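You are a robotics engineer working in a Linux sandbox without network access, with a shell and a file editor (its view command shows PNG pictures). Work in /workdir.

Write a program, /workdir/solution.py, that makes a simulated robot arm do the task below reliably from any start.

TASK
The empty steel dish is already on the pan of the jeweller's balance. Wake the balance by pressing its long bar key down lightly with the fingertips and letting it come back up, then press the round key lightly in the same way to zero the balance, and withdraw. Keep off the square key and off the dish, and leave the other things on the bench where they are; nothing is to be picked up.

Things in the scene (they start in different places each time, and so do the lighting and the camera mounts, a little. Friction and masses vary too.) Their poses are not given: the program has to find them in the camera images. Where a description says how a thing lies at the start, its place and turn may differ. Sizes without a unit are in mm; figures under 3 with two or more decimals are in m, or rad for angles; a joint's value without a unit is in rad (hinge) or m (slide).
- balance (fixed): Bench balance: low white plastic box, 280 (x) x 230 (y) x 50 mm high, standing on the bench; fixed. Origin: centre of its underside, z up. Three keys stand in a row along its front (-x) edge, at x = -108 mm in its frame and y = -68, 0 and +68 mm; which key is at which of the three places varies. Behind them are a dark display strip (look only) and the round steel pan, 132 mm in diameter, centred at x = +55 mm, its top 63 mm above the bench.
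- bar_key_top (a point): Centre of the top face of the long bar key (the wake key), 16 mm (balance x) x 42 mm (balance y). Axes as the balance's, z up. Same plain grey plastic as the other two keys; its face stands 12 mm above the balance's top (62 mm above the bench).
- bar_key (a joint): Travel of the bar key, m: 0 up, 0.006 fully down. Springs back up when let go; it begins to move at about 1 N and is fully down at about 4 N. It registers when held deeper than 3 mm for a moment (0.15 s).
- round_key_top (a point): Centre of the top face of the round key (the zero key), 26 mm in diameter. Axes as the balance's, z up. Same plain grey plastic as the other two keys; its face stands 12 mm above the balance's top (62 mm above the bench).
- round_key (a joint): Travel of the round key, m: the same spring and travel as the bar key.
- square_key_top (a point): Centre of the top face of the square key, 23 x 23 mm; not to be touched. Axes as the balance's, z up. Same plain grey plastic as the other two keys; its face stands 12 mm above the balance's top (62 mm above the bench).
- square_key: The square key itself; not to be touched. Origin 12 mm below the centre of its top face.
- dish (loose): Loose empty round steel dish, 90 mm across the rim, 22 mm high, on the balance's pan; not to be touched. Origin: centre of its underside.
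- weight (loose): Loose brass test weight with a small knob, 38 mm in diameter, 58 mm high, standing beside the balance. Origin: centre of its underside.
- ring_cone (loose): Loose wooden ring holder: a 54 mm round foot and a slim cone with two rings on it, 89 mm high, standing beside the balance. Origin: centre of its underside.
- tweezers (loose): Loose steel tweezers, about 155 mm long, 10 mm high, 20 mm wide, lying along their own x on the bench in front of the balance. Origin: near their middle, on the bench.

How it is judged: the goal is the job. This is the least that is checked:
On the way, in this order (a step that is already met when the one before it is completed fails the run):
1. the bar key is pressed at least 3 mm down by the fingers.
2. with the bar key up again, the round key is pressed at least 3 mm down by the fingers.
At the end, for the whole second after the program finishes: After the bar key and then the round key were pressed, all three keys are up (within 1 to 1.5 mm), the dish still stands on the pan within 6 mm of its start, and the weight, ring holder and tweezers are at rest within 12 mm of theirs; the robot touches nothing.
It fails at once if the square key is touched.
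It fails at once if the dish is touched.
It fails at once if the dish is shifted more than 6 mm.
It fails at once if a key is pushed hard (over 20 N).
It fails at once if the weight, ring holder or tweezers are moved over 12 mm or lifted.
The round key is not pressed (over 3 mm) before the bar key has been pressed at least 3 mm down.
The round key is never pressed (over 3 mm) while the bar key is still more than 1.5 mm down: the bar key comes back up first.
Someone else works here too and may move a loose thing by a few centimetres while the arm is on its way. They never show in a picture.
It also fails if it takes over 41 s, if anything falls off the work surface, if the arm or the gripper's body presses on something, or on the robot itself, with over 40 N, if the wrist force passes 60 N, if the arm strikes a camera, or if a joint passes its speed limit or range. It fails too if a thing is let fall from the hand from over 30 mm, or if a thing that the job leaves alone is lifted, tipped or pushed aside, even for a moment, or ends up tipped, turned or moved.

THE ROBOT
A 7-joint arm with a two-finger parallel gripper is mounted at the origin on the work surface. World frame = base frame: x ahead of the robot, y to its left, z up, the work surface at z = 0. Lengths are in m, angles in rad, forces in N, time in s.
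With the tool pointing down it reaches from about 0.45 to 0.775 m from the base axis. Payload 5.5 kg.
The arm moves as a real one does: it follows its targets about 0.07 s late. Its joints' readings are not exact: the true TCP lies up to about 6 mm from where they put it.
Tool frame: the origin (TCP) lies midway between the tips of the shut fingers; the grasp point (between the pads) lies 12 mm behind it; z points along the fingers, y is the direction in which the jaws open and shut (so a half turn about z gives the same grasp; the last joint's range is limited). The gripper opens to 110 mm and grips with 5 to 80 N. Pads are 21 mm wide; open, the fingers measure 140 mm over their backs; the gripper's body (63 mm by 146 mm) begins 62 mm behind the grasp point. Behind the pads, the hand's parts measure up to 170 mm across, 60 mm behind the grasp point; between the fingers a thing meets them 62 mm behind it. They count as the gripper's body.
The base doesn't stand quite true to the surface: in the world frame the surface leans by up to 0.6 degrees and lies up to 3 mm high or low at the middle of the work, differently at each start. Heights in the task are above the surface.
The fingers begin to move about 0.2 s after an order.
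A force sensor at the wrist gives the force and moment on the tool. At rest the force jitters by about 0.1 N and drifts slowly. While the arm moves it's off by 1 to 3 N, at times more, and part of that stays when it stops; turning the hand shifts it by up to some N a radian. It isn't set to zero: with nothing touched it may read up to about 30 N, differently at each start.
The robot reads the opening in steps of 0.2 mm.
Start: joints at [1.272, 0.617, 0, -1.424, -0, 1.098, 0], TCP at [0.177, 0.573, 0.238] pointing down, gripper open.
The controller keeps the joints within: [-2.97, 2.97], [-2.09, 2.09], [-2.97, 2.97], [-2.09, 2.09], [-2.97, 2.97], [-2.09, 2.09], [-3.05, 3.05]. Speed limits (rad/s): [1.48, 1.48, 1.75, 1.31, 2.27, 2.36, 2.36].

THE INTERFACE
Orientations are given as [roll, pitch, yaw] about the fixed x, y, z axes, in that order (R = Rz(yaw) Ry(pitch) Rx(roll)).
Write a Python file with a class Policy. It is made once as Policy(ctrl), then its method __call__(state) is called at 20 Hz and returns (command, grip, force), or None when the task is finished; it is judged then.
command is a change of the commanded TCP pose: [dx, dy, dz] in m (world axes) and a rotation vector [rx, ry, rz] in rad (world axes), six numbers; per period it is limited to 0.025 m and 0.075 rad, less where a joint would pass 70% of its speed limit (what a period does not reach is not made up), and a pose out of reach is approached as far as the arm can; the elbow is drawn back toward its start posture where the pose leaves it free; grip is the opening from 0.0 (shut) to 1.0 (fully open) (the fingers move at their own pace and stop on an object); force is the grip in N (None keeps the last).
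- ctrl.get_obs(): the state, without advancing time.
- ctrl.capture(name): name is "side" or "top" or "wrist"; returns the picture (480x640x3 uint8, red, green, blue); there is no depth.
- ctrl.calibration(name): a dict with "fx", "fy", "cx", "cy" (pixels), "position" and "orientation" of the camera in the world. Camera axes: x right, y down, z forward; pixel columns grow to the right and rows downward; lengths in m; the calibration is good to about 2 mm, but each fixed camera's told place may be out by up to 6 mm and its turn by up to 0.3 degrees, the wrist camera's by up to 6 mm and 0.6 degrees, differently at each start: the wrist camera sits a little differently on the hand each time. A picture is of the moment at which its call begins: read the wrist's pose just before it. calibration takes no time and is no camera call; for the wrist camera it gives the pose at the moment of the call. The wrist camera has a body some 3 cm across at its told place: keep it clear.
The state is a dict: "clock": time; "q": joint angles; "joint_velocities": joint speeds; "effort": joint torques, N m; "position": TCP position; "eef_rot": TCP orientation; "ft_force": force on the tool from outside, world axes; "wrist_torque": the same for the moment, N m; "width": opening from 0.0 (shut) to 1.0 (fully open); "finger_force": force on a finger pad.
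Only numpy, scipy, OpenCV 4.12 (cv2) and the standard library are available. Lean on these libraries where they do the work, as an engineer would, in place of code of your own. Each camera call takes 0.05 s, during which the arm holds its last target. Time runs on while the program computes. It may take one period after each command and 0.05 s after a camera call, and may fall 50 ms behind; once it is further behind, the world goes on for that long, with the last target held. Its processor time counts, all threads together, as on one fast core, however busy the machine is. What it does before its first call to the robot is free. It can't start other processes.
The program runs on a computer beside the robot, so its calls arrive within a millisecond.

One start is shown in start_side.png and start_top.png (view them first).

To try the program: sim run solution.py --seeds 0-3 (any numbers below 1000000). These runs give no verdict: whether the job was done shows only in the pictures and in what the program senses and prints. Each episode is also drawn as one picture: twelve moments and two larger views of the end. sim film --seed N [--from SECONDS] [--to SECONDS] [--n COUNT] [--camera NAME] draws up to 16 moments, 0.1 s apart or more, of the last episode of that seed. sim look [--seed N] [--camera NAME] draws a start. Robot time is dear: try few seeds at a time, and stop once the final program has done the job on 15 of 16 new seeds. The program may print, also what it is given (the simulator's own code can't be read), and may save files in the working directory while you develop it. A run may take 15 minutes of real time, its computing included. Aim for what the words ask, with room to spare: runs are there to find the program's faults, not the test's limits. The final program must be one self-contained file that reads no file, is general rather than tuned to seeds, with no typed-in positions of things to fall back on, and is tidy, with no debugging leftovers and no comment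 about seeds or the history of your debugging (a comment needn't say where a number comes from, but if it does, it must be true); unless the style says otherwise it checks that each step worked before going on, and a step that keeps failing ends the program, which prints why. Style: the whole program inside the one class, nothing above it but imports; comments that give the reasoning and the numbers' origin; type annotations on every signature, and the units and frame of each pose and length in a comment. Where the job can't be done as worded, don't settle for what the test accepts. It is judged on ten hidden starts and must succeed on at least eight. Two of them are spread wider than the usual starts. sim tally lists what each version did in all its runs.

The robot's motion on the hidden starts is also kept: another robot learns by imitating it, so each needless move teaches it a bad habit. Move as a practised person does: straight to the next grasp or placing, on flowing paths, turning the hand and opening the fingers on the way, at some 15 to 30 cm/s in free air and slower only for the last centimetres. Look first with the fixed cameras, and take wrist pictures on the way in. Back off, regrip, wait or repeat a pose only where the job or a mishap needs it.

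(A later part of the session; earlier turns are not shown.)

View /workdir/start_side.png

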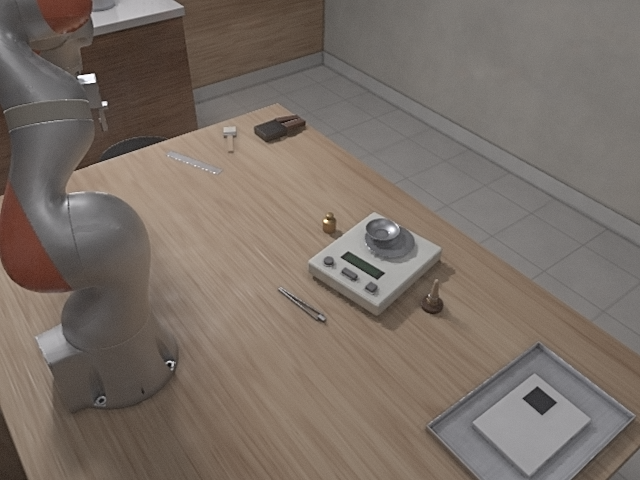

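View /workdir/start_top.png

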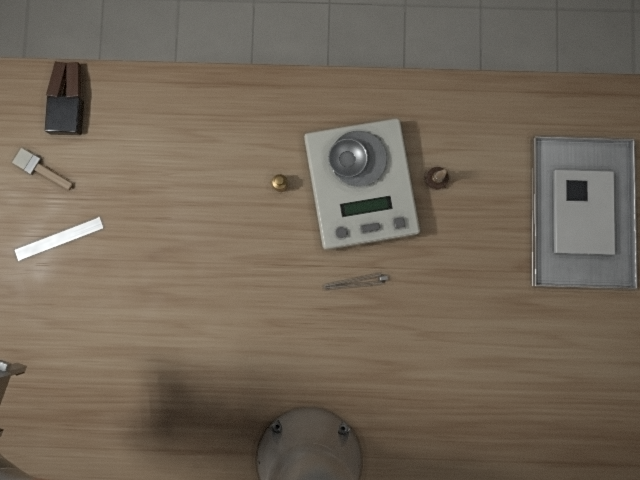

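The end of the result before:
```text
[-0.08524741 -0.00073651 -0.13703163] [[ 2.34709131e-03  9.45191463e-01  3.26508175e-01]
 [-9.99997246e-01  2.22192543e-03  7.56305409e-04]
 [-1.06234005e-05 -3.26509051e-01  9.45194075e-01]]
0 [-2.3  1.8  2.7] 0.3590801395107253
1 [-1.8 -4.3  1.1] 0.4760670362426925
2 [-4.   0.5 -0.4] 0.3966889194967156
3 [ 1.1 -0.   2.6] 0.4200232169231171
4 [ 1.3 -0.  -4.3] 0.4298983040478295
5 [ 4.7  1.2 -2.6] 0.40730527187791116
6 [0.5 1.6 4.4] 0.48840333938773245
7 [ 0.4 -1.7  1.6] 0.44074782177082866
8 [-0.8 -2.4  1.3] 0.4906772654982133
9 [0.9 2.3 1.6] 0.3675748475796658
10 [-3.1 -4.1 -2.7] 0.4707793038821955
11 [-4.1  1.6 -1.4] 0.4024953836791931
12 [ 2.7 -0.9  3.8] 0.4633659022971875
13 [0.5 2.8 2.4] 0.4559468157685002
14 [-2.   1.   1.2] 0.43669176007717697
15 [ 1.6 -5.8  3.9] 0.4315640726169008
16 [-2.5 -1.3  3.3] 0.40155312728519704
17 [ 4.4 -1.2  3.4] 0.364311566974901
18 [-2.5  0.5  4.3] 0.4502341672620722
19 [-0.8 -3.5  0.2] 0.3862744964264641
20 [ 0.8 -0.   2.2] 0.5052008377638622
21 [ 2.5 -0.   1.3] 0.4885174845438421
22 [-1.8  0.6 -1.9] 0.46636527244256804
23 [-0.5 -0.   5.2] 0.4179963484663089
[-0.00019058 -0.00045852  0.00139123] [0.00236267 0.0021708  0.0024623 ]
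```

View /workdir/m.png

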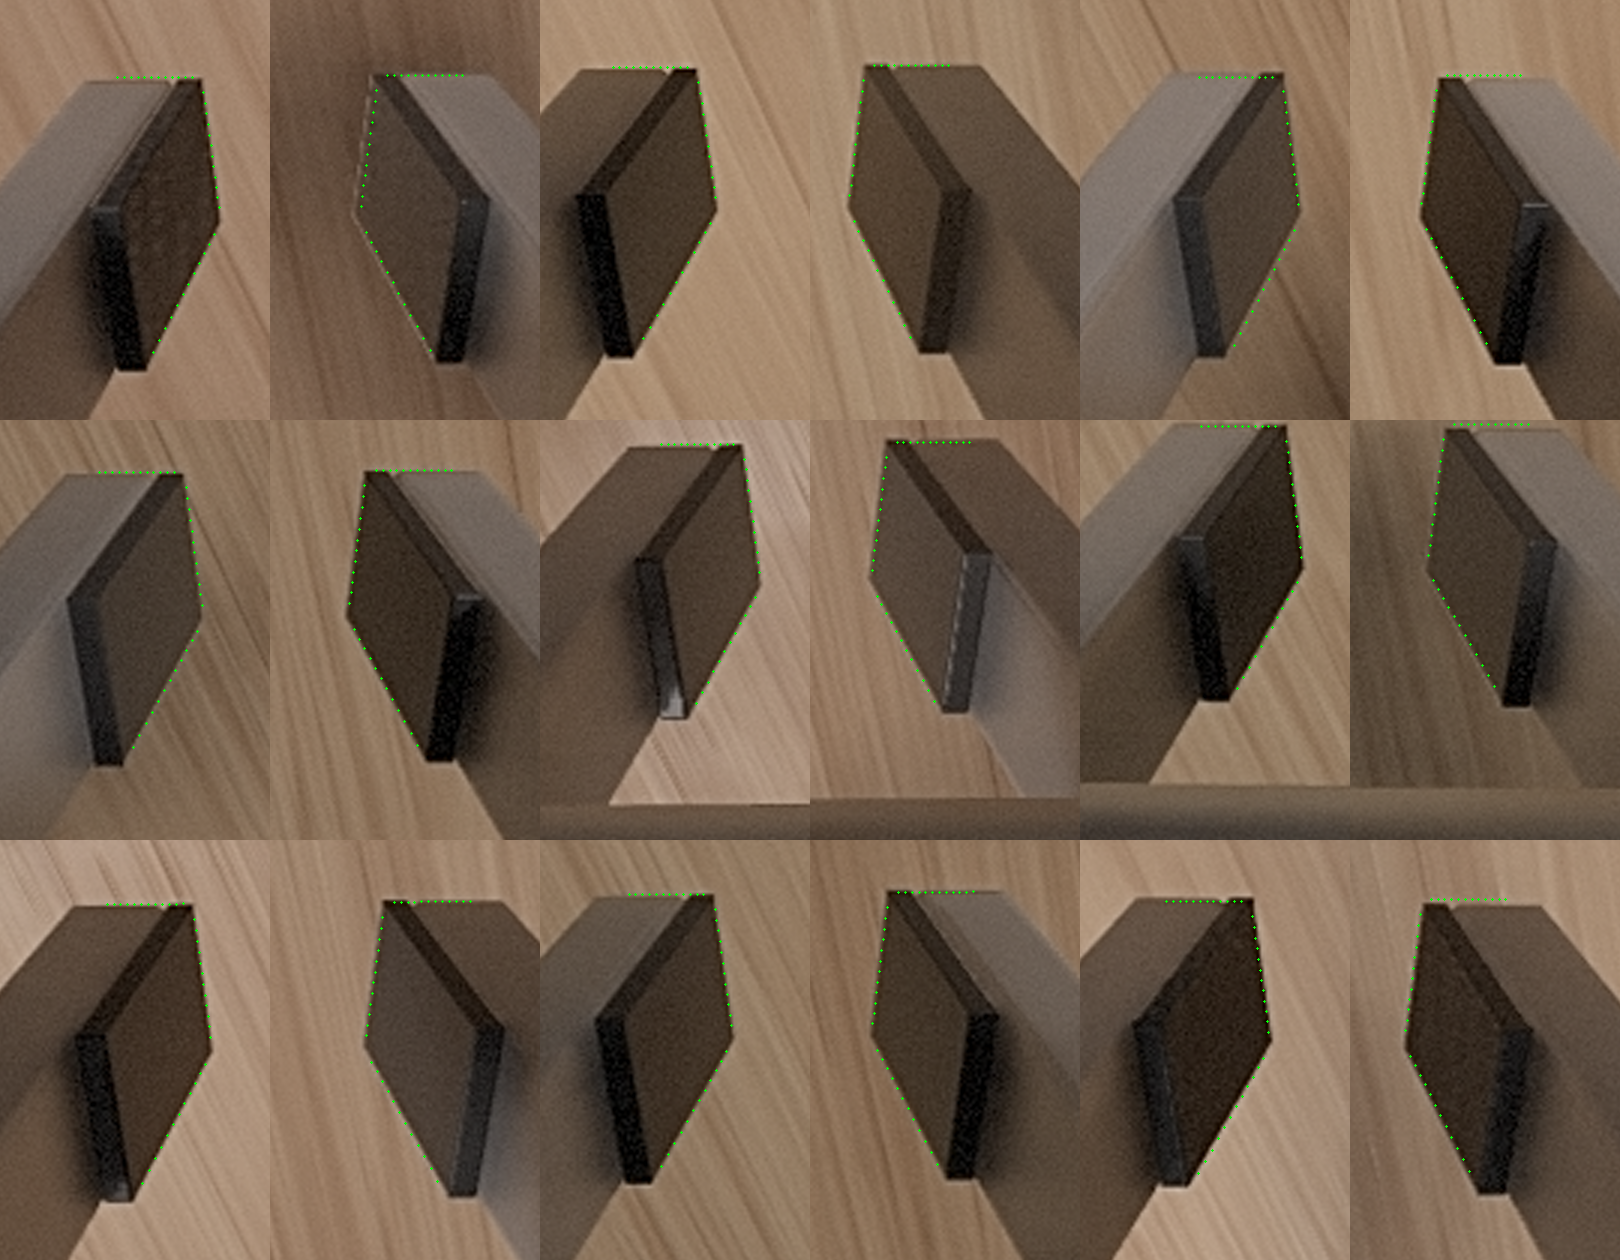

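```bash
cd /workdir; cat > topt.py <<'E'
import cv2,pickle,numpy as np,time
from scipy.spatial.transform import Rotation as Ro
def ortho(im,c,o,yaw,z,half,res):
    n=(2*np.array(half)/res).round().astype(int)+1
    Rb=Ro.from_euler('z',yaw).as_matrix();Rc=Ro.from_euler('xyz',c['orientation']).as_matrix()
    K=np.array([[c['fx'],0,c['cx']],[0,c['fy'],c['cy']],[0,0,1]])
    A=np.c_[Rb[:,0]*res,Rb[:,1]*res,np.array([*o,z])-Rb[:,:2]@half-c['position']]
    return cv2.warpPerspective(im,K@Rc.T@A,tuple(n),flags=cv2.INTER_CUBIC|cv2.WARP_INVERSE_MAP,borderMode=cv2.BORDER_REPLICATE)
def tmpl(yaw,res,half,dx=-.057):
    g=np.arange(-half,half+1e-6,res/2);X,Y=np.meshgrid(g,g);x=X*np.cos(yaw)+Y*np.sin(yaw);y=-X*np.sin(yaw)+Y*np.cos(yaw)
    t=np.full(x.shape,.55,'f4');t[(abs(x)<.14)&(abs(y)<.115)]=1
    t[np.hypot(x-.055,y)<.066]=.75;t[(abs(x-dx)<.015)&(abs(y)<.058)]=.2
    for k in(-.068,0,.068):t[np.hypot(x+.108,y-k)<.014]=.65
    return cv2.GaussianBlur(t,(0,0),1)[::2,::2].copy()
yaws=np.radians(np.arange(-180,180,4));T=[tmpl(a,.004,.16) for a in yaws]
out=[]
for k in (0,1):
    d=pickle.load(open(f'data/s{k}.pkl','rb'));c,im=d['top']
    t0=time.process_time()
    o=ortho(cv2.GaussianBlur(im[...,2].astype('f4'),(0,0),.8),c,(.65,0),0,.05,np.array([.4,.6]),.004)
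    r=[cv2.minMaxLoc(cv2.matchTemplate(o,t,cv2.TM_CCOEFF_NORMED)) for t in T]
    i=np.argmax([x[1] for x in r]);xy=np.array(r[i][3])*.004+.16+np.array([.25,-.6])
    print(r[i][1],np.degrees(yaws[i]),xy,time.process_time()-t0)
    v=ortho(im,c,xy,yaws[i],.05,np.array([.16,.16]),.0004)[...,::-1].copy()
    for g in range(0,801,50):v[g,::4]=255;v[::4,g]=255
    out.append(v)
cv2.imwrite('m.png',np.hstack(out))
E
python3 topt.py
```

View /workdir/m.png

```text
0.7682009339332581 20.0 [0.638 0.136] 0.069178042
0.8503076434135437 -24.000000000000004 [ 0.614 -0.092] 0.06800766899999999
```

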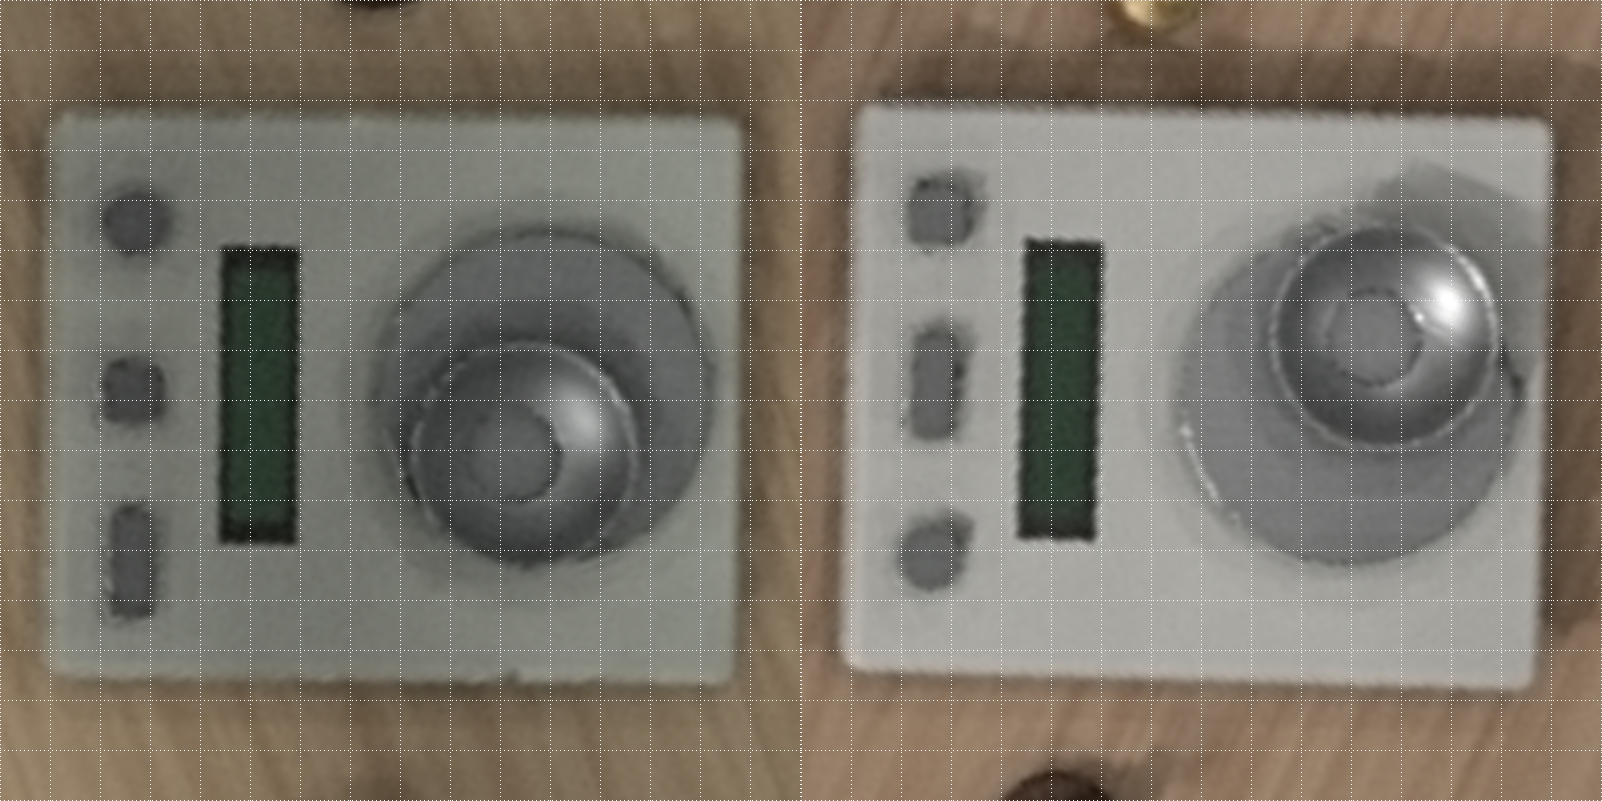

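```bash
cd /workdir; cat > probe2.py <<'E'
import numpy as np, cv2, pickle, os
from scipy.spatial.transform import Rotation as Ro
from scipy.interpolate import BPoly
def ortho(im,c,o,yaw,z,half,res):
    n=(2*np.array(half)/res).round().astype(int)+1
    Rb=Ro.from_euler('z',yaw).as_matrix();Rc=Ro.from_euler('xyz',c['orientation']).as_matrix()
    K=np.array([[c['fx'],0,c['cx']],[0,c['fy'],c['cy']],[0,0,1]])
    A=np.c_[Rb[:,0]*res,Rb[:,1]*res,np.array([*o,z])-Rb[:,:2]@half-c['position']]
    return cv2.warpPerspective(im,K@Rc.T@A,tuple(n),flags=cv2.INTER_CUBIC|cv2.WARP_INVERSE_MAP,borderMode=cv2.BORDER_REPLICATE)
def tmpl(yaw,res,half,dx=-.055):
    g=np.arange(-half,half+1e-6,res/2);X,Y=np.meshgrid(g,g);x=X*np.cos(yaw)+Y*np.sin(yaw);y=-X*np.sin(yaw)+Y*np.cos(yaw)
    t=np.full(x.shape,.55,'f4');t[(abs(x)<.14)&(abs(y)<.115)]=1
    t[np.hypot(x-.055,y)<.066]=.75;t[(abs(x-dx)<.015)&(abs(y)<.06)]=.2
    for k in(-.068,0,.068):t[np.hypot(x+.108,y-k)<.014]=.65
    return cv2.GaussianBlur(t,(0,0),1)[::2,::2].copy()
class Policy:
    def __init__(s, ctrl):
        s.yaws=np.radians(np.arange(-60,60,2));s.T=[tmpl(a,.004,.16) for a in s.yaws]
        s.c=ctrl;s.g=s.run();s.log=[];s.pics=[]
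    def __call__(s, st):
        s.st=st
        r=next(s.g,None)
        if r is None:
            k=len(os.listdir('/workdir/data'))
            pickle.dump((s.log,s.pics),open(f'/workdir/data/p{k}.pkl','wb'))
        return r
    def pic(s,n):
        st=s.c.get_obs();c=s.c.calibration(n);im=s.c.capture(n);s.pics.append((n,st,c,im));return c,im
    def go(s,p,yaw):
        R=Ro.from_euler('xyz',[np.pi,0,yaw]);cmd=np.r_[p-s.p,(R*s.R.inv()).as_rotvec()];s.p=p.copy();s.R=R
        s.log.append((s.st,p.copy()));return cmd,0.,20.
    def run(s):
        s.p=s.st['position'].copy();s.R=Ro.from_euler('xyz',s.st['eef_rot']);y0=s.st['eef_rot'][2]
        c,im=s.pic('top');s.pic('wrist')
        o=ortho(cv2.GaussianBlur(im[...,2].astype('f4'),(0,0),.8),c,(.65,0),0,.05,np.array([.4,.6]),.004)
        r=[cv2.minMaxLoc(cv2.matchTemplate(o,t,cv2.TM_CCOEFF_NORMED)) for t in s.T]
        i=np.argmax([x[1] for x in r]);xy=np.array(r[i][3])*.004+.16+np.array([.25,-.6]);yaw=s.yaws[i]
        Rb=Ro.from_euler('z',yaw).as_matrix()
        keys=[np.r_[xy,0]+Rb@[-.108,y,.062] for y in(-.068,0,.068)]
        sc=[]
        for k in keys:
            v=ortho(im[...,2].astype('f4'),c,k[:2],yaw,.062,np.array([.02,.03]),.001);w=np.clip(np.percentile(v,70)*.9-v,0,None);m=cv2.moments(w);sc.append(m['mu02']/m['mu20'])
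        print(xy,yaw,sc);k=keys[np.argmax(sc)]
        cyl=lambda p,z,a:[np.hypot(p[0],p[1]),np.arctan2(p[1],p[0]),z,a]
        y1=yaw-np.pi
        B=BPoly(np.array([cyl(s.p,s.p[2],y0),cyl(k,.22,y1),cyl(k,.22,y1),cyl(k,.076,y1)])[:,None],[0,1])(np.linspace(0,1,600))
        P=np.c_[B[:,0]*np.cos(B[:,1]),B[:,0]*np.sin(B[:,1]),B[:,2:]]
        S=np.r_[0,np.cumsum(np.linalg.norm(np.diff(P[:,:3],axis=0),axis=1))]
        v=np.minimum(.28,np.minimum(np.sqrt(.02**2+2*.5*S),np.sqrt(.02**2+2*.3*(S[-1]-S))))
        T=np.r_[0,np.cumsum(np.diff(S)*2/(v[1:]+v[:-1]))]
        zs=[.19,.15]
        for t in np.arange(.05,T[-1]+.05,.05):
            q=np.array([np.interp(t,T,P[:,j]) for j in range(4)])
            if zs and s.st['position'][2]<zs[0]:zs.pop(0);s.pic('wrist')
            yield s.go(q[:3],q[3])
        for _ in range(5):yield s.go(s.p-[0,0,.00075],y1)
        f0=s.st['ft_force'][2]
        while s.st['ft_force'][2]-f0<5.5 and s.p[2]>.044:yield s.go(s.p-[0,0,.00075],y1)
        for _ in range(10):yield s.go(s.p,y1)
        s.pic('wrist')
        for _ in range(14):yield s.go(s.p+[0,0,.001],y1)
        for _ in range(10):yield s.go(s.p+[0,0,.004],y1)
        for _ in range(6):yield s.go(s.p,y1)
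E
sim run probe2.py --seeds 2-4; ls data
cat > show.py <<'E'
import pickle,numpy as np,cv2,sys
np.set_printoptions(precision=2,suppress=True,linewidth=150)
r=[]
for k in (2,3,4):
    log,pics=pickle.load(open(f'data/p{k}.pkl','rb'))
    r.append(np.hstack([p[3][...,::-1] for p in pics[2:]]))
    f0=log[0][0]['ft_force']
    for i,(st,p) in enumerate(log):
        if k==2 and i>50 or 72<i<118 or i%10==0:print(k,i,round(st['clock'],2),p*1e3,st['position']*1e3,st['ft_force']-f0,round(st['width'],2))
cv2.imwrite('m.png',np.vstack(r))
E
python3 show.py
```

View /workdir/m.png

```text
seed 2: ran (8.5 s)
  peaks (forces smoothed over 0.04 s; joint_speed as a share of its limit): {'wrist_N': 32.48, 'joint_speed': 0.29}
  printed:
    [0.642 0.028] -0.3141592653589793 [1.5934893646078294, 6.155689877084935, 1.6151177429754495]
seed 3: ran (9.3 s)
  peaks (forces smoothed over 0.04 s; joint_speed as a share of its limit): {'wrist_N': 33.44, 'joint_speed': 0.31}
  printed:
    [ 0.654 -0.028] 0.06981317007977318 [4.0591067698827965, 1.0891844278654599, 0.8656934895842565]
seed 4: ran (8.45 s)
  peaks (forces smoothed over 0.04 s; joint_speed as a share of its limit): {'wrist_N': 32.82, 'joint_speed': 0.28}
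  printed:
    [ 0.658 -0.032] -0.3490658503988659 [0.8503303248073734, 0.7735539110444344, 3.579396317803055]
seed 2 drawn, picture: /workdir/pics/film_5_2.png
seed 3 drawn, picture: /workdir/pics/film_5_3.png
seed 4 drawn, picture: /workdir/pics/film_5_4.png
3 run
p2.pkl
p3.pkl
p4.pkl
s0.pkl
s1.pkl
2 0 0.0 [178.71 572.69 237.46] [176.61 573.45 237.51] [0. 0. 0.] 1.0
2 10 0.6 [255.55 538.57 235.77] [230.02 551.4  236.36] [-1.43  1.4   0.12] 0.08
2 20 1.1 [370.3  459.   232.81] [347.24 478.42 233.46] [ 0.8   0.21 -0.88] 0.0
2 30 1.6 [463.09 354.67 229.39] [445.3  378.99 230.22] [-0.   -1.22  0.99] 0.0
2 40 2.1 [528.38 231.3  224.74] [516.9  259.19 225.93] [-0.67 -0.79 -0.08] 0.0
2 50 2.6 [562.06  96.02 216.62] [557.67 125.81 218.92] [ 0.84 -0.6  -1.26] 0.0
2 51 2.65 [563.59  82.16 215.4 ] [559.94 112.05 217.91] [ 1.35 -0.35 -1.76] 0.0
2 52 2.7 [564.77  68.27 214.05] [561.83  98.23 216.79] [ 1.17 -0.53 -1.56] 0.0
2 53 2.75 [565.62  54.38 212.55] [563.42  84.31 215.59] [ 1.22 -1.02 -0.21] 0.0
2 54 2.8 [566.12  40.49 210.87] [564.66  70.45 214.26] [ 0.59 -1.57 -0.65] 0.0
2 55 2.85 [566.28  26.62 208.98] [565.56  56.54 212.75] [ 1.37 -1.11 -0.19] 0.0
2 56 2.9 [566.1   12.79 206.83] [566.08  42.66 211.09] [-0.2  -0.86 -1.43] 0.0
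2 57 2.95 [565.58  -0.98 204.36] [566.31  28.78 209.26] [ 0.08 -1.43 -0.74] 0.0
2 58 3.0 [564.74 -14.65 201.47] [566.2   14.97 207.13] [-0.02 -1.18 -0.74] 0.0
2 59 3.05 [563.58 -28.18 198.06] [565.77   1.18 204.71] [ 0.05 -1.9  -0.11] 0.0
2 60 3.1 [562.11 -41.48 193.95] [564.98 -12.49 201.87] [-1.21 -1.42 -0.1 ] 0.0
2 61 3.15 [560.38 -54.42 188.9 ] [563.88 -26.05 198.54] [-0.3  -0.74  0.22] 0.0
2 62 3.2 [558.47 -66.57 182.68] [562.48 -39.39 194.5 ] [ 0.39 -1.61  0.41] 0.0
2 63 3.25 [556.59 -77.15 175.27] [560.82 -52.32 189.57] [ 0.81 -2.65  0.01] 0.0
2 64 3.35 [554.89 -85.79 166.67] [558.12 -68.18 181.72] [0.77 3.8  3.2 ] 0.0
2 65 3.4 [553.53 -92.25 157.19] [557.14 -75.47 176.11] [ 0.13 -0.78  1.73] 0.0
2 66 3.45 [552.56 -96.65 147.37] [555.53 -84.11 168.03] [-0.79 -2.7   0.66] 0.0
2 67 3.5 [551.92 -99.46 137.73] [554.02 -91.05 158.78] [-0.63 -3.95  0.01] 0.0
2 68 3.55 [ 551.53 -101.17  128.57] [552.85 -95.96 149.04] [-1.05 -1.66 -0.23] 0.0
2 69 3.65 [ 551.29 -102.17  120.07] [551.62 -99.87 136.51] [ 0.22 -1.02  4.64] 0.0
2 70 3.7 [ 551.15 -102.74  112.27] [ 551.8  -100.98  129.86] [ 0.72 -1.2   0.99] 0.0
2 71 3.75 [ 551.08 -103.06  105.21] [ 551.49 -102.02  121.62] [-0.16 -1.23 -0.67] 0.0
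2 72 3.8 [ 551.04 -103.23   98.89] [ 551.19 -102.68  113.63] [ 0.4  -0.63 -1.37] 0.0
2 73 3.85 [ 551.02 -103.31   93.32] [ 551.06 -103.    106.41] [-0.41 -1.56 -1.33] 0.0
2 74 3.9 [ 551.01 -103.35   88.5 ] [ 550.99 -103.23   99.96] [ 0.32 -1.26 -1.  ] 0.0
2 75 3.95 [ 551.01 -103.36   84.43] [ 550.99 -103.31   94.27] [ 0.29 -0.79 -0.93] 0.0
2 76 4.0 [ 551.01 -103.37   81.12] [ 550.98 -103.34   89.36] [ 0.59 -1.68 -0.84] 0.0
2 77 4.05 [ 551.01 -103.37   78.55] [ 550.93 -103.36   85.14] [-0.27 -1.46 -0.81] 0.0
2 78 4.1 [ 551.01 -103.37   76.73] [ 550.93 -103.35   81.68] [ 0.02 -1.27 -0.68] 0.0
2 79 4.15 [ 551.01 -103.37   76.  ] [ 550.91 -103.35   78.99] [ 0.37 -1.33 -1.54] 0.0
2 80 4.2 [ 551.01 -103.37   75.25] [ 550.9  -103.35   77.1 ] [ 0.71 -1.01 -1.38] 0.0
2 81 4.25 [ 551.01 -103.37   74.5 ] [ 550.93 -103.36   76.06] [ 0.15 -1.08 -0.55] 0.0
2 82 4.3 [ 551.01 -103.37   73.75] [ 550.98 -103.36   75.33] [ 0.22 -1.09 -0.14] 0.0
2 83 4.35 [ 551.01 -103.37   73.  ] [ 550.96 -103.37   74.57] [-0.32 -1.46 -0.53] 0.0
2 84 4.4 [ 551.01 -103.37   72.25] [ 551.01 -103.38   73.85] [-0.11 -1.37 -0.11] 0.0
2 85 4.45 [ 551.01 -103.37   71.5 ] [ 551.   -103.39   73.12] [-0.31 -1.26 -0.02] 0.0
2 86 4.5 [ 551.01 -103.37   70.75] [ 551.05 -103.38   72.38] [-0.27 -1.22 -0.16] 0.0
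2 87 4.55 [ 551.01 -103.37   70.  ] [ 551.   -103.37   71.59] [-0.04 -1.09 -0.18] 0.0
2 88 4.6 [ 551.01 -103.37   69.25] [ 551.   -103.38   70.85] [ 0.11 -1.28  0.01] 0.0
2 89 4.65 [ 551.01 -103.37   68.5 ] [ 551.04 -103.44   70.14] [-0.02 -0.79 -0.25] 0.0
2 90 4.7 [ 551.01 -103.37   67.75] [ 551.04 -103.38   69.37] [-0.01 -0.9  -0.1 ] 0.0
2 91 4.75 [ 551.01 -103.37   67.  ] [ 551.01 -103.39   68.61] [ 0.15 -1.05 -0.43] 0.0
2 92 4.8 [ 551.01 -103.37   66.25] [ 551.   -103.37   67.86] [-0.05 -0.91 -0.68] 0.0
2 93 4.85 [ 551.01 -103.37   65.5 ] [ 551.   -103.35   67.11] [-0.12 -0.61 -0.56] 0.0
2 94 4.9 [ 551.01 -103.37   64.75] [ 551.02 -103.37   66.37] [-0.3  -0.85 -0.48] 0.0
2 95 4.95 [ 551.01 -103.37   64.  ] [ 551.05 -103.39   65.63] [-0.47 -1.07 -0.44] 0.0
2 96 5.0 [ 551.01 -103.37   63.25] [ 551.02 -103.36   64.86] [-0.19 -1.2  -0.89] 0.0
2 97 5.05 [ 551.01 -103.37   62.5 ] [ 551.02 -103.36   64.08] [ 0.35 -1.29 -0.68] 0.0
2 98 5.1 [ 551.01 -103.37   61.75] [ 551.01 -103.37   63.37] [ 0.42 -1.46 -0.39] 0.0
2 99 5.15 [ 551.01 -103.37   61.  ] [ 551.01 -103.4    62.61] [ 0.35 -1.19 -0.58] 0.0
2 100 5.2 [ 551.01 -103.37   60.25] [ 551.05 -103.37   61.89] [ 0.12 -1.1  -0.72] 0.0
2 101 5.25 [ 551.01 -103.37   59.5 ] [ 551.   -103.39   61.1 ] [ 0.2  -1.1  -0.57] 0.0
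2 102 5.3 [ 551.01 -103.37   58.75] [ 551.05 -103.39   60.37] [ 0.22 -0.96 -0.72] 0.0
2 103 5.35 [ 551.01 -103.37   58.  ] [ 551.02 -103.36   59.6 ] [ 0.45 -0.99 -0.52] 0.0
2 104 5.4 [ 551.01 -103.37   57.25] [ 551.03 -103.38   58.86] [ 0.21 -1.15 -0.28] 0.0
2 105 5.45 [ 551.01 -103.37   56.5 ] [ 551.04 -103.36   58.13] [ 0.5  -1.25 -0.17] 0.0
2 106 5.5 [ 551.01 -103.37   55.75] [ 551.03 -103.37   57.4 ] [ 0.18 -1.35 -0.66] 0.0
2 107 5.55 [ 551.01 -103.37   55.  ] [ 551.02 -103.37   56.63] [ 0.35 -1.15  0.43] 0.0
2 108 5.6 [ 551.01 -103.37   54.25] [ 551.06 -103.38   55.91] [ 0.1  -0.99  0.98] 0.0
2 109 5.65 [ 551.01 -103.37   53.5 ] [ 551.03 -103.35   55.14] [ 0.21 -0.76  1.5 ] 0.0
2 110 5.7 [ 551.01 -103.37   52.75] [ 551.03 -103.38   54.41] [-0.22 -0.5   2.08] 0.0
2 111 5.75 [ 551.01 -103.37   52.  ] [ 551.05 -103.36   53.67] [ 0.06 -0.62  2.56] 0.0
2 112 5.8 [ 551.01 -103.37   51.25] [ 551.1  -103.37   52.96] [-0.11 -0.77  2.56] 0.0
2 113 5.85 [ 551.01 -103.37   50.5 ] [ 551.06 -103.33   52.2 ] [-0.39 -0.62  2.83] 0.0
2 114 5.9 [ 551.01 -103.37   49.75] [ 551.05 -103.38   51.44] [-0.88 -0.3   3.12] 0.0
2 115 5.95 [ 551.01 -103.37   49.75] [ 551.1  -103.34   50.78] [-3.66  0.12 17.76] 0.0
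2 116 6.0 [ 551.01 -103.37   49.75] [ 551.14 -103.37   50.43] [-8.06  0.97 31.99] 0.0
2 117 6.05 [ 551.01 -103.37   49.75] [ 551.16 -103.34   50.45] [-8.76  1.22 32.91] 0.0
2 118 6.1 [ 551.01 -103.37   49.75] [ 551.15 -103.31   50.45] [-8.72  1.22 31.91] 0.0
2 119 6.15 [ 551.01 -103.37   49.75] [ 551.11 -103.36   50.4 ] [-8.68  1.41 31.45] 0.0
2 120 6.2 [ 551.01 -103.37   49.75] [ 551.14 -103.33   50.43] [-8.57  1.32 31.53] 0.0
2 121 6.25 [ 551.01 -103.37   49.75] [ 551.16 -103.33   50.46] [-8.73  1.17 31.41] 0.0
2 122 6.3 [ 551.01 -103.37   49.75] [ 551.14 -103.36   50.46] [-8.61  1.25 31.37] 0.0
2 123 6.35 [ 551.01 -103.37   49.75] [ 551.14 -103.34   50.46] [-8.59  1.54 31.18] 0.0
2 124 6.4 [ 551.01 -103.37   49.75] [ 551.12 -103.33   50.43] [-8.52  1.4  31.35] 0.0
2 125 6.45 [ 551.01 -103.37   50.75] [ 551.17 -103.33   50.45] [-8.68  1.42 31.37] 0.0
2 126 6.55 [ 551.01 -103.37   51.75] [ 551.11 -103.3    50.56] [-7.68  1.26 26.41] 0.0
2 127 6.6 [ 551.01 -103.37   52.75] [ 551.07 -103.31   51.08] [-2.55  0.31  6.8 ] 0.0
2 128 6.65 [ 551.01 -103.37   53.75] [ 551.07 -103.35   51.8 ] [-0.8   0.27  2.94] 0.0
2 129 6.7 [ 551.01 -103.37   54.75] [ 551.03 -103.3    52.69] [-0.93  0.01  2.8 ] 0.0
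2 130 6.75 [ 551.01 -103.37   55.75] [ 551.03 -103.33   53.66] [-0.48 -0.01  2.44] 0.0
2 131 6.8 [ 551.01 -103.37   56.75] [ 551.02 -103.35   54.64] [-0.73 -0.57  1.41] 0.0
2 132 6.85 [ 551.01 -103.37   57.75] [ 551.02 -103.32   55.62] [-0.94 -0.49  0.76] 0.0
2 133 6.9 [ 551.01 -103.37   58.75] [ 551.   -103.35   56.63] [-0.47 -0.52  0.27] 0.0
2 134 6.95 [ 551.01 -103.37   59.75] [ 551.02 -103.33   57.6 ] [-0.21 -1.08 -0.81] 0.0
2 135 7.0 [ 551.01 -103.37   60.75] [ 551.03 -103.39   58.64] [ 0.2  -1.38 -0.31] 0.0
2 136 7.05 [ 551.01 -103.37   61.75] [ 551.02 -103.37   59.6 ] [ 0.26 -1.34 -0.35] 0.0
2 137 7.1 [ 551.01 -103.37   62.75] [ 551.01 -103.38   60.59] [ 0.21 -1.37 -0.57] 0.0
2 138 7.15 [ 551.01 -103.37   63.75] [ 551.03 -103.35   61.6 ] [ 0.53 -1.23 -1.03] 0.0
2 139 7.2 [ 551.01 -103.37   67.75] [ 551.   -103.38   62.6 ] [ 0.3  -1.22 -0.46] 0.0
2 140 7.25 [ 551.01 -103.37   71.75] [ 550.96 -103.37   63.98] [ 0.35 -1.28 -2.77] 0.0
2 141 7.3 [ 551.01 -103.37   75.75] [ 550.86 -103.35   67.08] [-0.1  -1.18 -1.7 ] 0.0
2 142 7.35 [ 551.01 -103.37   79.75] [ 550.94 -103.36   71.  ] [-0.07 -1.2  -0.67] 0.0
2 143 7.4 [ 551.01 -103.37   83.75] [ 551.   -103.38   75.09] [-0.03 -1.03 -0.96] 0.0
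2 144 7.45 [ 551.01 -103.37   87.75] [ 551.03 -103.37   79.12] [-0.18 -0.95 -0.41] 0.0
2 145 7.5 [ 551.01 -103.37   91.75] [ 551.05 -103.35   83.12] [ 0.9  -1.27 -0.42] 0.0
2 146 7.55 [ 551.01 -103.37   95.75] [ 551.04 -103.41   87.14] [ 0.42 -1.42 -1.11] 0.0
2 147 7.6 [ 551.01 -103.37   99.75] [ 551.03 -103.38   91.13] [-0.01 -1.37 -0.17] 0.0
2 148 7.65 [ 551.01 -103.37  103.75] [ 551.05 -103.39   95.12] [ 0.13 -1.38 -0.27] 0.0
2 149 7.7 [ 551.01 -103.37  103.75] [ 551.06 -103.35   99.15] [ 0.03 -1.53 -0.56] 0.0
2 150 7.75 [ 551.01 -103.37  103.75] [ 551.13 -103.39  102.63] [-0.05 -1.11  2.27] 0.0
2 151 7.8 [ 551.01 -103.37  103.75] [ 551.24 -103.44  103.81] [ 0.05 -1.5   0.22] 0.0
2 152 7.85 [ 551.01 -103.37  103.75] [ 551.14 -103.4   103.9 ] [ 0.07 -1.21 -0.62] 0.0
2 153 7.9 [ 551.01 -103.37  103.75] [ 551.05 -103.36  103.81] [-0.06 -1.14 -0.68] 0.0
2 154 7.95 [ 551.01 -103.37  103.75] [ 551.04 -103.38  103.79] [ 0.01 -1.14 -0.71] 0.0
3 0 0.0 [178.56 572.8  237.46] [176.61 573.46 237.51] [0. 0. 0.] 1.0
3 10 0.6 [256.29 540.31 235.31] [230.48 552.56 236.05] [-0.76  0.94  0.26] 0.08
3 20 1.1 [372.8  463.37 231.49] [349.25 482.25 232.33] [0.59 1.77 0.83] 0.0
3 30 1.6 [468.13 361.41 226.57] [449.68 385.26 227.8 ] [-0.06  1.69  0.17] 0.0
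3 40 2.1 [536.83 240.12 217.87] [524.54 267.55 220.37] [-0.11  2.25  0.84] 0.0
3 50 2.6 [574.47 109.56 188.93] [569.3  137.11 199.97] [0.43 2.45 0.9 ] 0.0
3 60 3.2 [579.75  69.03 102.6 ] [579.84  69.75 118.38] [ 2.    3.   -0.38] 0.0
3 70 3.7 [579.77  68.84  74.5 ] [579.72  68.79  75.9 ] [1.   3.58 0.13] 0.0
3 73 3.85 [579.77  68.84  72.25] [579.78  68.85  73.88] [0.85 3.62 0.33] 0.0
3 74 3.9 [579.77  68.84  71.5 ] [579.8   68.81  73.14] [ 0.82  3.69 -0.47] 0.0
3 75 3.95 [579.77  68.84  70.75] [579.77  68.81  72.37] [ 0.64  3.52 -0.02] 0.0
3 76 4.0 [579.77  68.84  70.  ] [579.76  68.82  71.61] [ 0.94  3.18 -0.14] 0.0
3 77 4.05 [579.77  68.84  69.25] [579.8   68.85  70.89] [ 1.    3.43 -0.24] 0.0
3 78 4.1 [579.77  68.84  68.5 ] [579.8   68.81  70.13] [ 0.86  3.25 -0.16] 0.0
3 79 4.15 [579.77  68.84  67.75] [579.78  68.86  69.35] [0.74 3.01 0.21] 0.0
3 80 4.2 [579.77  68.84  67.  ] [579.77  68.79  68.59] [1.07 3.07 0.05] 0.0
3 81 4.25 [579.77  68.84  66.25] [579.8   68.84  67.88] [ 1.18  3.13 -0.06] 0.0
3 82 4.3 [579.77  68.84  65.5 ] [579.78  68.84  67.11] [ 1.14  2.97 -0.52] 0.0
3 83 4.35 [579.77  68.84  64.75] [579.79  68.81  66.36] [ 0.96  3.07 -0.07] 0.0
3 84 4.4 [579.77  68.84  64.  ] [579.78  68.84  65.61] [0.89 3.29 0.08] 0.0
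3 85 4.45 [579.77  68.84  63.25] [579.77  68.79  64.87] [0.91 3.31 0.03] 0.0
3 86 4.5 [579.77  68.84  62.5 ] [579.79  68.84  64.11] [ 1.16  3.41 -0.12] 0.0
3 87 4.55 [579.77  68.84  61.75] [579.77  68.84  63.36] [ 1.06  3.64 -0.27] 0.0
3 88 4.6 [579.77  68.84  61.  ] [579.78  68.81  62.62] [ 0.89  3.58 -0.16] 0.0
3 89 4.65 [579.77  68.84  60.25] [579.79  68.84  61.85] [1.25 3.47 0.04] 0.0
3 90 4.7 [579.77  68.84  59.5 ] [579.75  68.83  61.09] [0.75 3.24 1.19] 0.0
3 91 4.75 [579.77  68.84  58.75] [579.76  68.8   60.4 ] [0.66 3.29 1.97] 0.0
3 92 4.8 [579.77  68.84  58.  ] [579.77  68.84  59.64] [0.38 2.86 2.32] 0.0
3 93 4.85 [579.77  68.84  57.25] [579.74  68.84  58.87] [0.26 3.34 2.75] 0.0
3 94 4.9 [579.77  68.84  56.5 ] [579.78  68.81  58.14] [0.38 3.38 2.53] 0.0
3 95 4.95 [579.77  68.84  55.75] [579.74  68.83  57.41] [-0.41  3.57  3.11] 0.0
3 96 5.0 [579.77  68.84  55.  ] [579.75  68.79  56.66] [-0.39  3.58  3.32] 0.0
3 97 5.05 [579.77  68.84  54.25] [579.73  68.78  55.9 ] [-0.48  3.65  3.48] 0.0
3 98 5.1 [579.77  68.84  54.25] [579.78  68.79  55.26] [-4.37  3.23 18.26] 0.0
3 99 5.15 [579.77  68.84  54.25] [579.76  68.77  54.91] [-8.69  2.91 31.4 ] 0.0
3 100 5.2 [579.77  68.84  54.25] [579.8   68.8   54.94] [-9.49  2.57 32.1 ] 0.0
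3 101 5.25 [579.77  68.84  54.25] [579.79  68.82  54.92] [-9.41  2.66 31.04] 0.0
3 102 5.3 [579.77  68.84  54.25] [579.77  68.83  54.92] [-9.36  2.62 30.74] 0.0
3 103 5.35 [579.77  68.84  54.25] [579.81  68.82  54.95] [-9.27  2.55 30.78] 0.0
3 104 5.4 [579.77  68.84  54.25] [579.81  68.81  54.96] [-9.34  2.72 30.63] 0.0
3 105 5.45 [579.77  68.84  54.25] [579.79  68.82  54.96] [-9.39  2.77 30.45] 0.0
3 106 5.5 [579.77  68.84  54.25] [579.79  68.86  54.93] [-9.28  2.63 30.62] 0.0
3 107 5.55 [579.77  68.84  54.25] [579.81  68.81  54.96] [-9.34  2.7  30.69] 0.0
3 108 5.6 [579.77  68.84  55.25] [579.79  68.83  54.94] [-9.29  2.96 30.68] 0.0
3 109 5.7 [579.77  68.84  56.25] [579.75  68.83  55.06] [-7.95  2.76 26.18] 0.0
3 110 5.75 [579.77  68.84  57.25] [579.74  68.81  55.59] [-2.85  3.67  7.58] 0.0
3 111 5.8 [579.77  68.84  58.25] [579.72  68.88  56.26] [-0.91  3.67  3.34] 0.0
3 112 5.85 [579.77  68.84  59.25] [579.75  68.88  57.19] [-0.82  3.61  3.03] 0.0
3 113 5.9 [579.77  68.84  60.25] [579.74  68.82  58.13] [-0.63  3.59  2.76] 0.0
3 114 5.95 [579.77  68.84  61.25] [579.73  68.89  59.12] [-0.55  3.55  1.96] 0.0
3 115 6.0 [579.77  68.84  62.25] [579.78  68.87  60.15] [0.05 3.67 1.39] 0.0
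3 116 6.05 [579.77  68.84  63.25] [579.76  68.84  61.13] [0.68 4.11 0.72] 0.0
3 117 6.1 [579.77  68.84  64.25] [579.78  68.84  62.13] [ 1.08  3.55 -0.28] 0.0
3 120 6.25 [579.77  68.84  67.25] [579.78  68.8   65.07] [0.96 3.31 0.34] 0.0
3 130 6.75 [579.77  68.84 104.25] [579.82  68.83  95.64] [0.75 3.46 0.27] 0.0
4 0 0.0 [178.5  572.67 237.45] [176.6  573.44 237.5 ] [0. 0. 0.] 1.0
4 10 0.6 [254.17 535.64 235.31] [229.17 549.36 236.02] [-1.67  0.73 -0.33] 0.08
4 20 1.1 [365.7  451.66 231.46] [343.46 471.98 232.34] [ 0.07 -0.61  0.29] 0.0
4 30 1.6 [453.86 343.47 226.38] [437.21 368.57 227.68] [-0.11  0.46 -0.32] 0.0
4 40 2.1 [512.84 217.28 216.95] [502.91 245.61 219.73] [-0.19 -0.45 -0.48] 0.0
4 50 2.6 [538.07  87.41 180.32] [535.82 112.76 194.94] [-0.65 -1.29  1.65] 0.0
4 60 3.2 [539.28  61.44  95.22] [539.33  61.71 108.96] [-1.94 -1.17 -0.53] 0.0
4 70 3.7 [539.29  61.37  73.  ] [539.3   61.36  74.57] [-1.44 -0.89  0.22] 0.0
4 73 3.85 [539.29  61.37  70.75] [539.31  61.38  72.36] [-1.66 -0.44  0.7 ] 0.0
4 74 3.9 [539.29  61.37  70.  ] [539.3   61.37  71.6 ] [-1.53 -0.59  0.41] 0.0
4 75 3.95 [539.29  61.37  69.25] [539.34  61.37  70.89] [-1.37 -0.51  0.45] 0.0
4 76 4.0 [539.29  61.37  68.5 ] [539.32  61.35  70.12] [-1.18 -0.42  0.11] 0.0
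4 77 4.05 [539.29  61.37  67.75] [539.32  61.38  69.35] [-0.83 -1.11 -0.04] 0.0
4 78 4.1 [539.29  61.37  67.  ] [539.31  61.38  68.62] [-1.09 -1.    0.15] 0.0
4 79 4.15 [539.29  61.37  66.25] [539.32  61.35  67.88] [-1.66 -0.82  0.27] 0.0
4 80 4.2 [539.29  61.37  65.5 ] [539.3   61.39  67.14] [-1.82 -0.64  0.45] 0.0
4 81 4.25 [539.29  61.37  64.75] [539.3   61.37  66.36] [-1.38 -0.55  0.24] 0.0
4 82 4.3 [539.29  61.37  64.  ] [539.31  61.37  65.63] [-1.06 -0.72  0.15] 0.0
4 83 4.35 [539.29  61.37  63.25] [539.32  61.36  64.87] [-1.2  -0.59  0.06] 0.0
4 84 4.4 [539.29  61.37  62.5 ] [539.32  61.37  64.12] [-0.98 -0.53  0.19] 0.0
4 85 4.45 [539.29  61.37  61.75] [539.32  61.36  63.38] [-1.05 -0.14  0.38] 0.0
4 86 4.5 [539.29  61.37  61.  ] [539.31  61.35  62.63] [-1.49  0.07  0.45] 0.0
4 87 4.55 [539.29  61.37  60.25] [539.33  61.37  61.88] [-1.33 -0.42  0.43] 0.0
4 88 4.6 [539.29  61.37  59.5 ] [539.31  61.33  61.11] [-1.25 -0.55  0.45] 0.0
4 89 4.65 [539.29  61.37  58.75] [539.33  61.35  60.38] [-1.22 -0.93  0.35] 0.0
4 90 4.7 [539.29  61.37  58.  ] [539.34  61.36  59.64] [-1.34 -1.02  0.47] 0.0
4 91 4.75 [539.29  61.37  57.25] [539.31  61.35  58.89] [-1.48 -0.48  1.18] 0.0
4 92 4.8 [539.29  61.37  56.5 ] [539.29  61.4   58.14] [-1.43 -0.38  1.35] 0.0
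4 93 4.85 [539.29  61.37  55.75] [539.3   61.41  57.38] [-1.6  -0.28  1.7 ] 0.0
4 94 4.9 [539.29  61.37  55.  ] [539.36  61.4   56.68] [-1.92 -0.51  2.26] 0.0
4 95 4.95 [539.29  61.37  54.25] [539.32  61.4   55.94] [-2.19 -0.31  2.54] 0.0
4 96 5.0 [539.29  61.37  53.5 ] [539.34  61.39  55.18] [-2.35 -0.09  2.39] 0.0
4 97 5.05 [539.29  61.37  52.75] [539.32  61.39  54.43] [-2.66 -0.07  3.3 ] 0.0
4 98 5.1 [539.29  61.37  52.  ] [539.36  61.41  53.7 ] [-2.2  -0.35  3.29] 0.0
4 99 5.15 [539.29  61.37  52.  ] [539.33  61.45  52.98] [-5.12 -0.4  16.64] 0.0
4 100 5.2 [539.29  61.37  52.  ] [539.39  61.43  52.63] [-8.88 -0.52 31.26] 0.0
4 101 5.25 [539.29  61.37  52.  ] [539.4   61.47  52.58] [-9.96 -0.73 32.62] 0.0
4 102 5.3 [539.29  61.37  52.  ] [539.39  61.46  52.63] [-10.    -0.69  31.68] 0.0
4 103 5.35 [539.29  61.37  52.  ] [539.42  61.43  52.63] [-9.98 -0.69 31.43] 0.0
4 104 5.4 [539.29  61.37  52.  ] [539.4   61.48  52.64] [-9.96 -0.73 31.25] 0.0
4 105 5.45 [539.29  61.37  52.  ] [539.39  61.47  52.63] [-9.78 -0.79 31.12] 0.0
4 106 5.5 [539.29  61.37  52.  ] [539.4   61.45  52.64] [-9.99 -0.73 31.11] 0.0
4 107 5.55 [539.29  61.37  52.  ] [539.43  61.49  52.66] [-9.91 -0.76 31.08] 0.0
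4 108 5.6 [539.29  61.37  52.  ] [539.38  61.53  52.62] [-9.91 -0.57 31.1 ] 0.0
4 109 5.65 [539.29  61.37  53.  ] [539.43  61.5   52.66] [-9.91 -0.53 31.01] 0.0
4 110 5.75 [539.29  61.37  54.  ] [539.37  61.49  52.76] [-9.04 -0.79 26.38] 0.0
4 111 5.8 [539.29  61.37  55.  ] [539.31  61.46  53.28] [-4.49 -0.27  6.64] 0.0
4 112 5.85 [539.29  61.37  56.  ] [539.29  61.44  54.01] [-3.14 -0.26  3.57] 0.0
4 113 5.9 [539.29  61.37  57.  ] [539.29  61.44  54.92] [-2.9   0.04  3.25] 0.0
4 114 5.95 [539.29  61.37  58.  ] [539.31  61.45  55.92] [-2.82  0.16  2.45] 0.0
4 115 6.0 [539.29  61.37  59.  ] [539.32  61.46  56.91] [-2.52  0.    2.06] 0.0
4 116 6.05 [539.29  61.37  60.  ] [539.31  61.41  57.9 ] [-2.78  0.2   1.89] 0.0
4 117 6.1 [539.29  61.37  61.  ] [539.3   61.41  58.89] [-2.15  0.2   0.88] 0.0
4 120 6.25 [539.29  61.37  64.  ] [539.34  61.38  61.85] [-1.15 -1.1  -0.12] 0.0
4 130 6.75 [539.29  61.37  98.  ] [539.33  61.4   89.4 ] [-0.64 -0.35  0.03] 0.0
```

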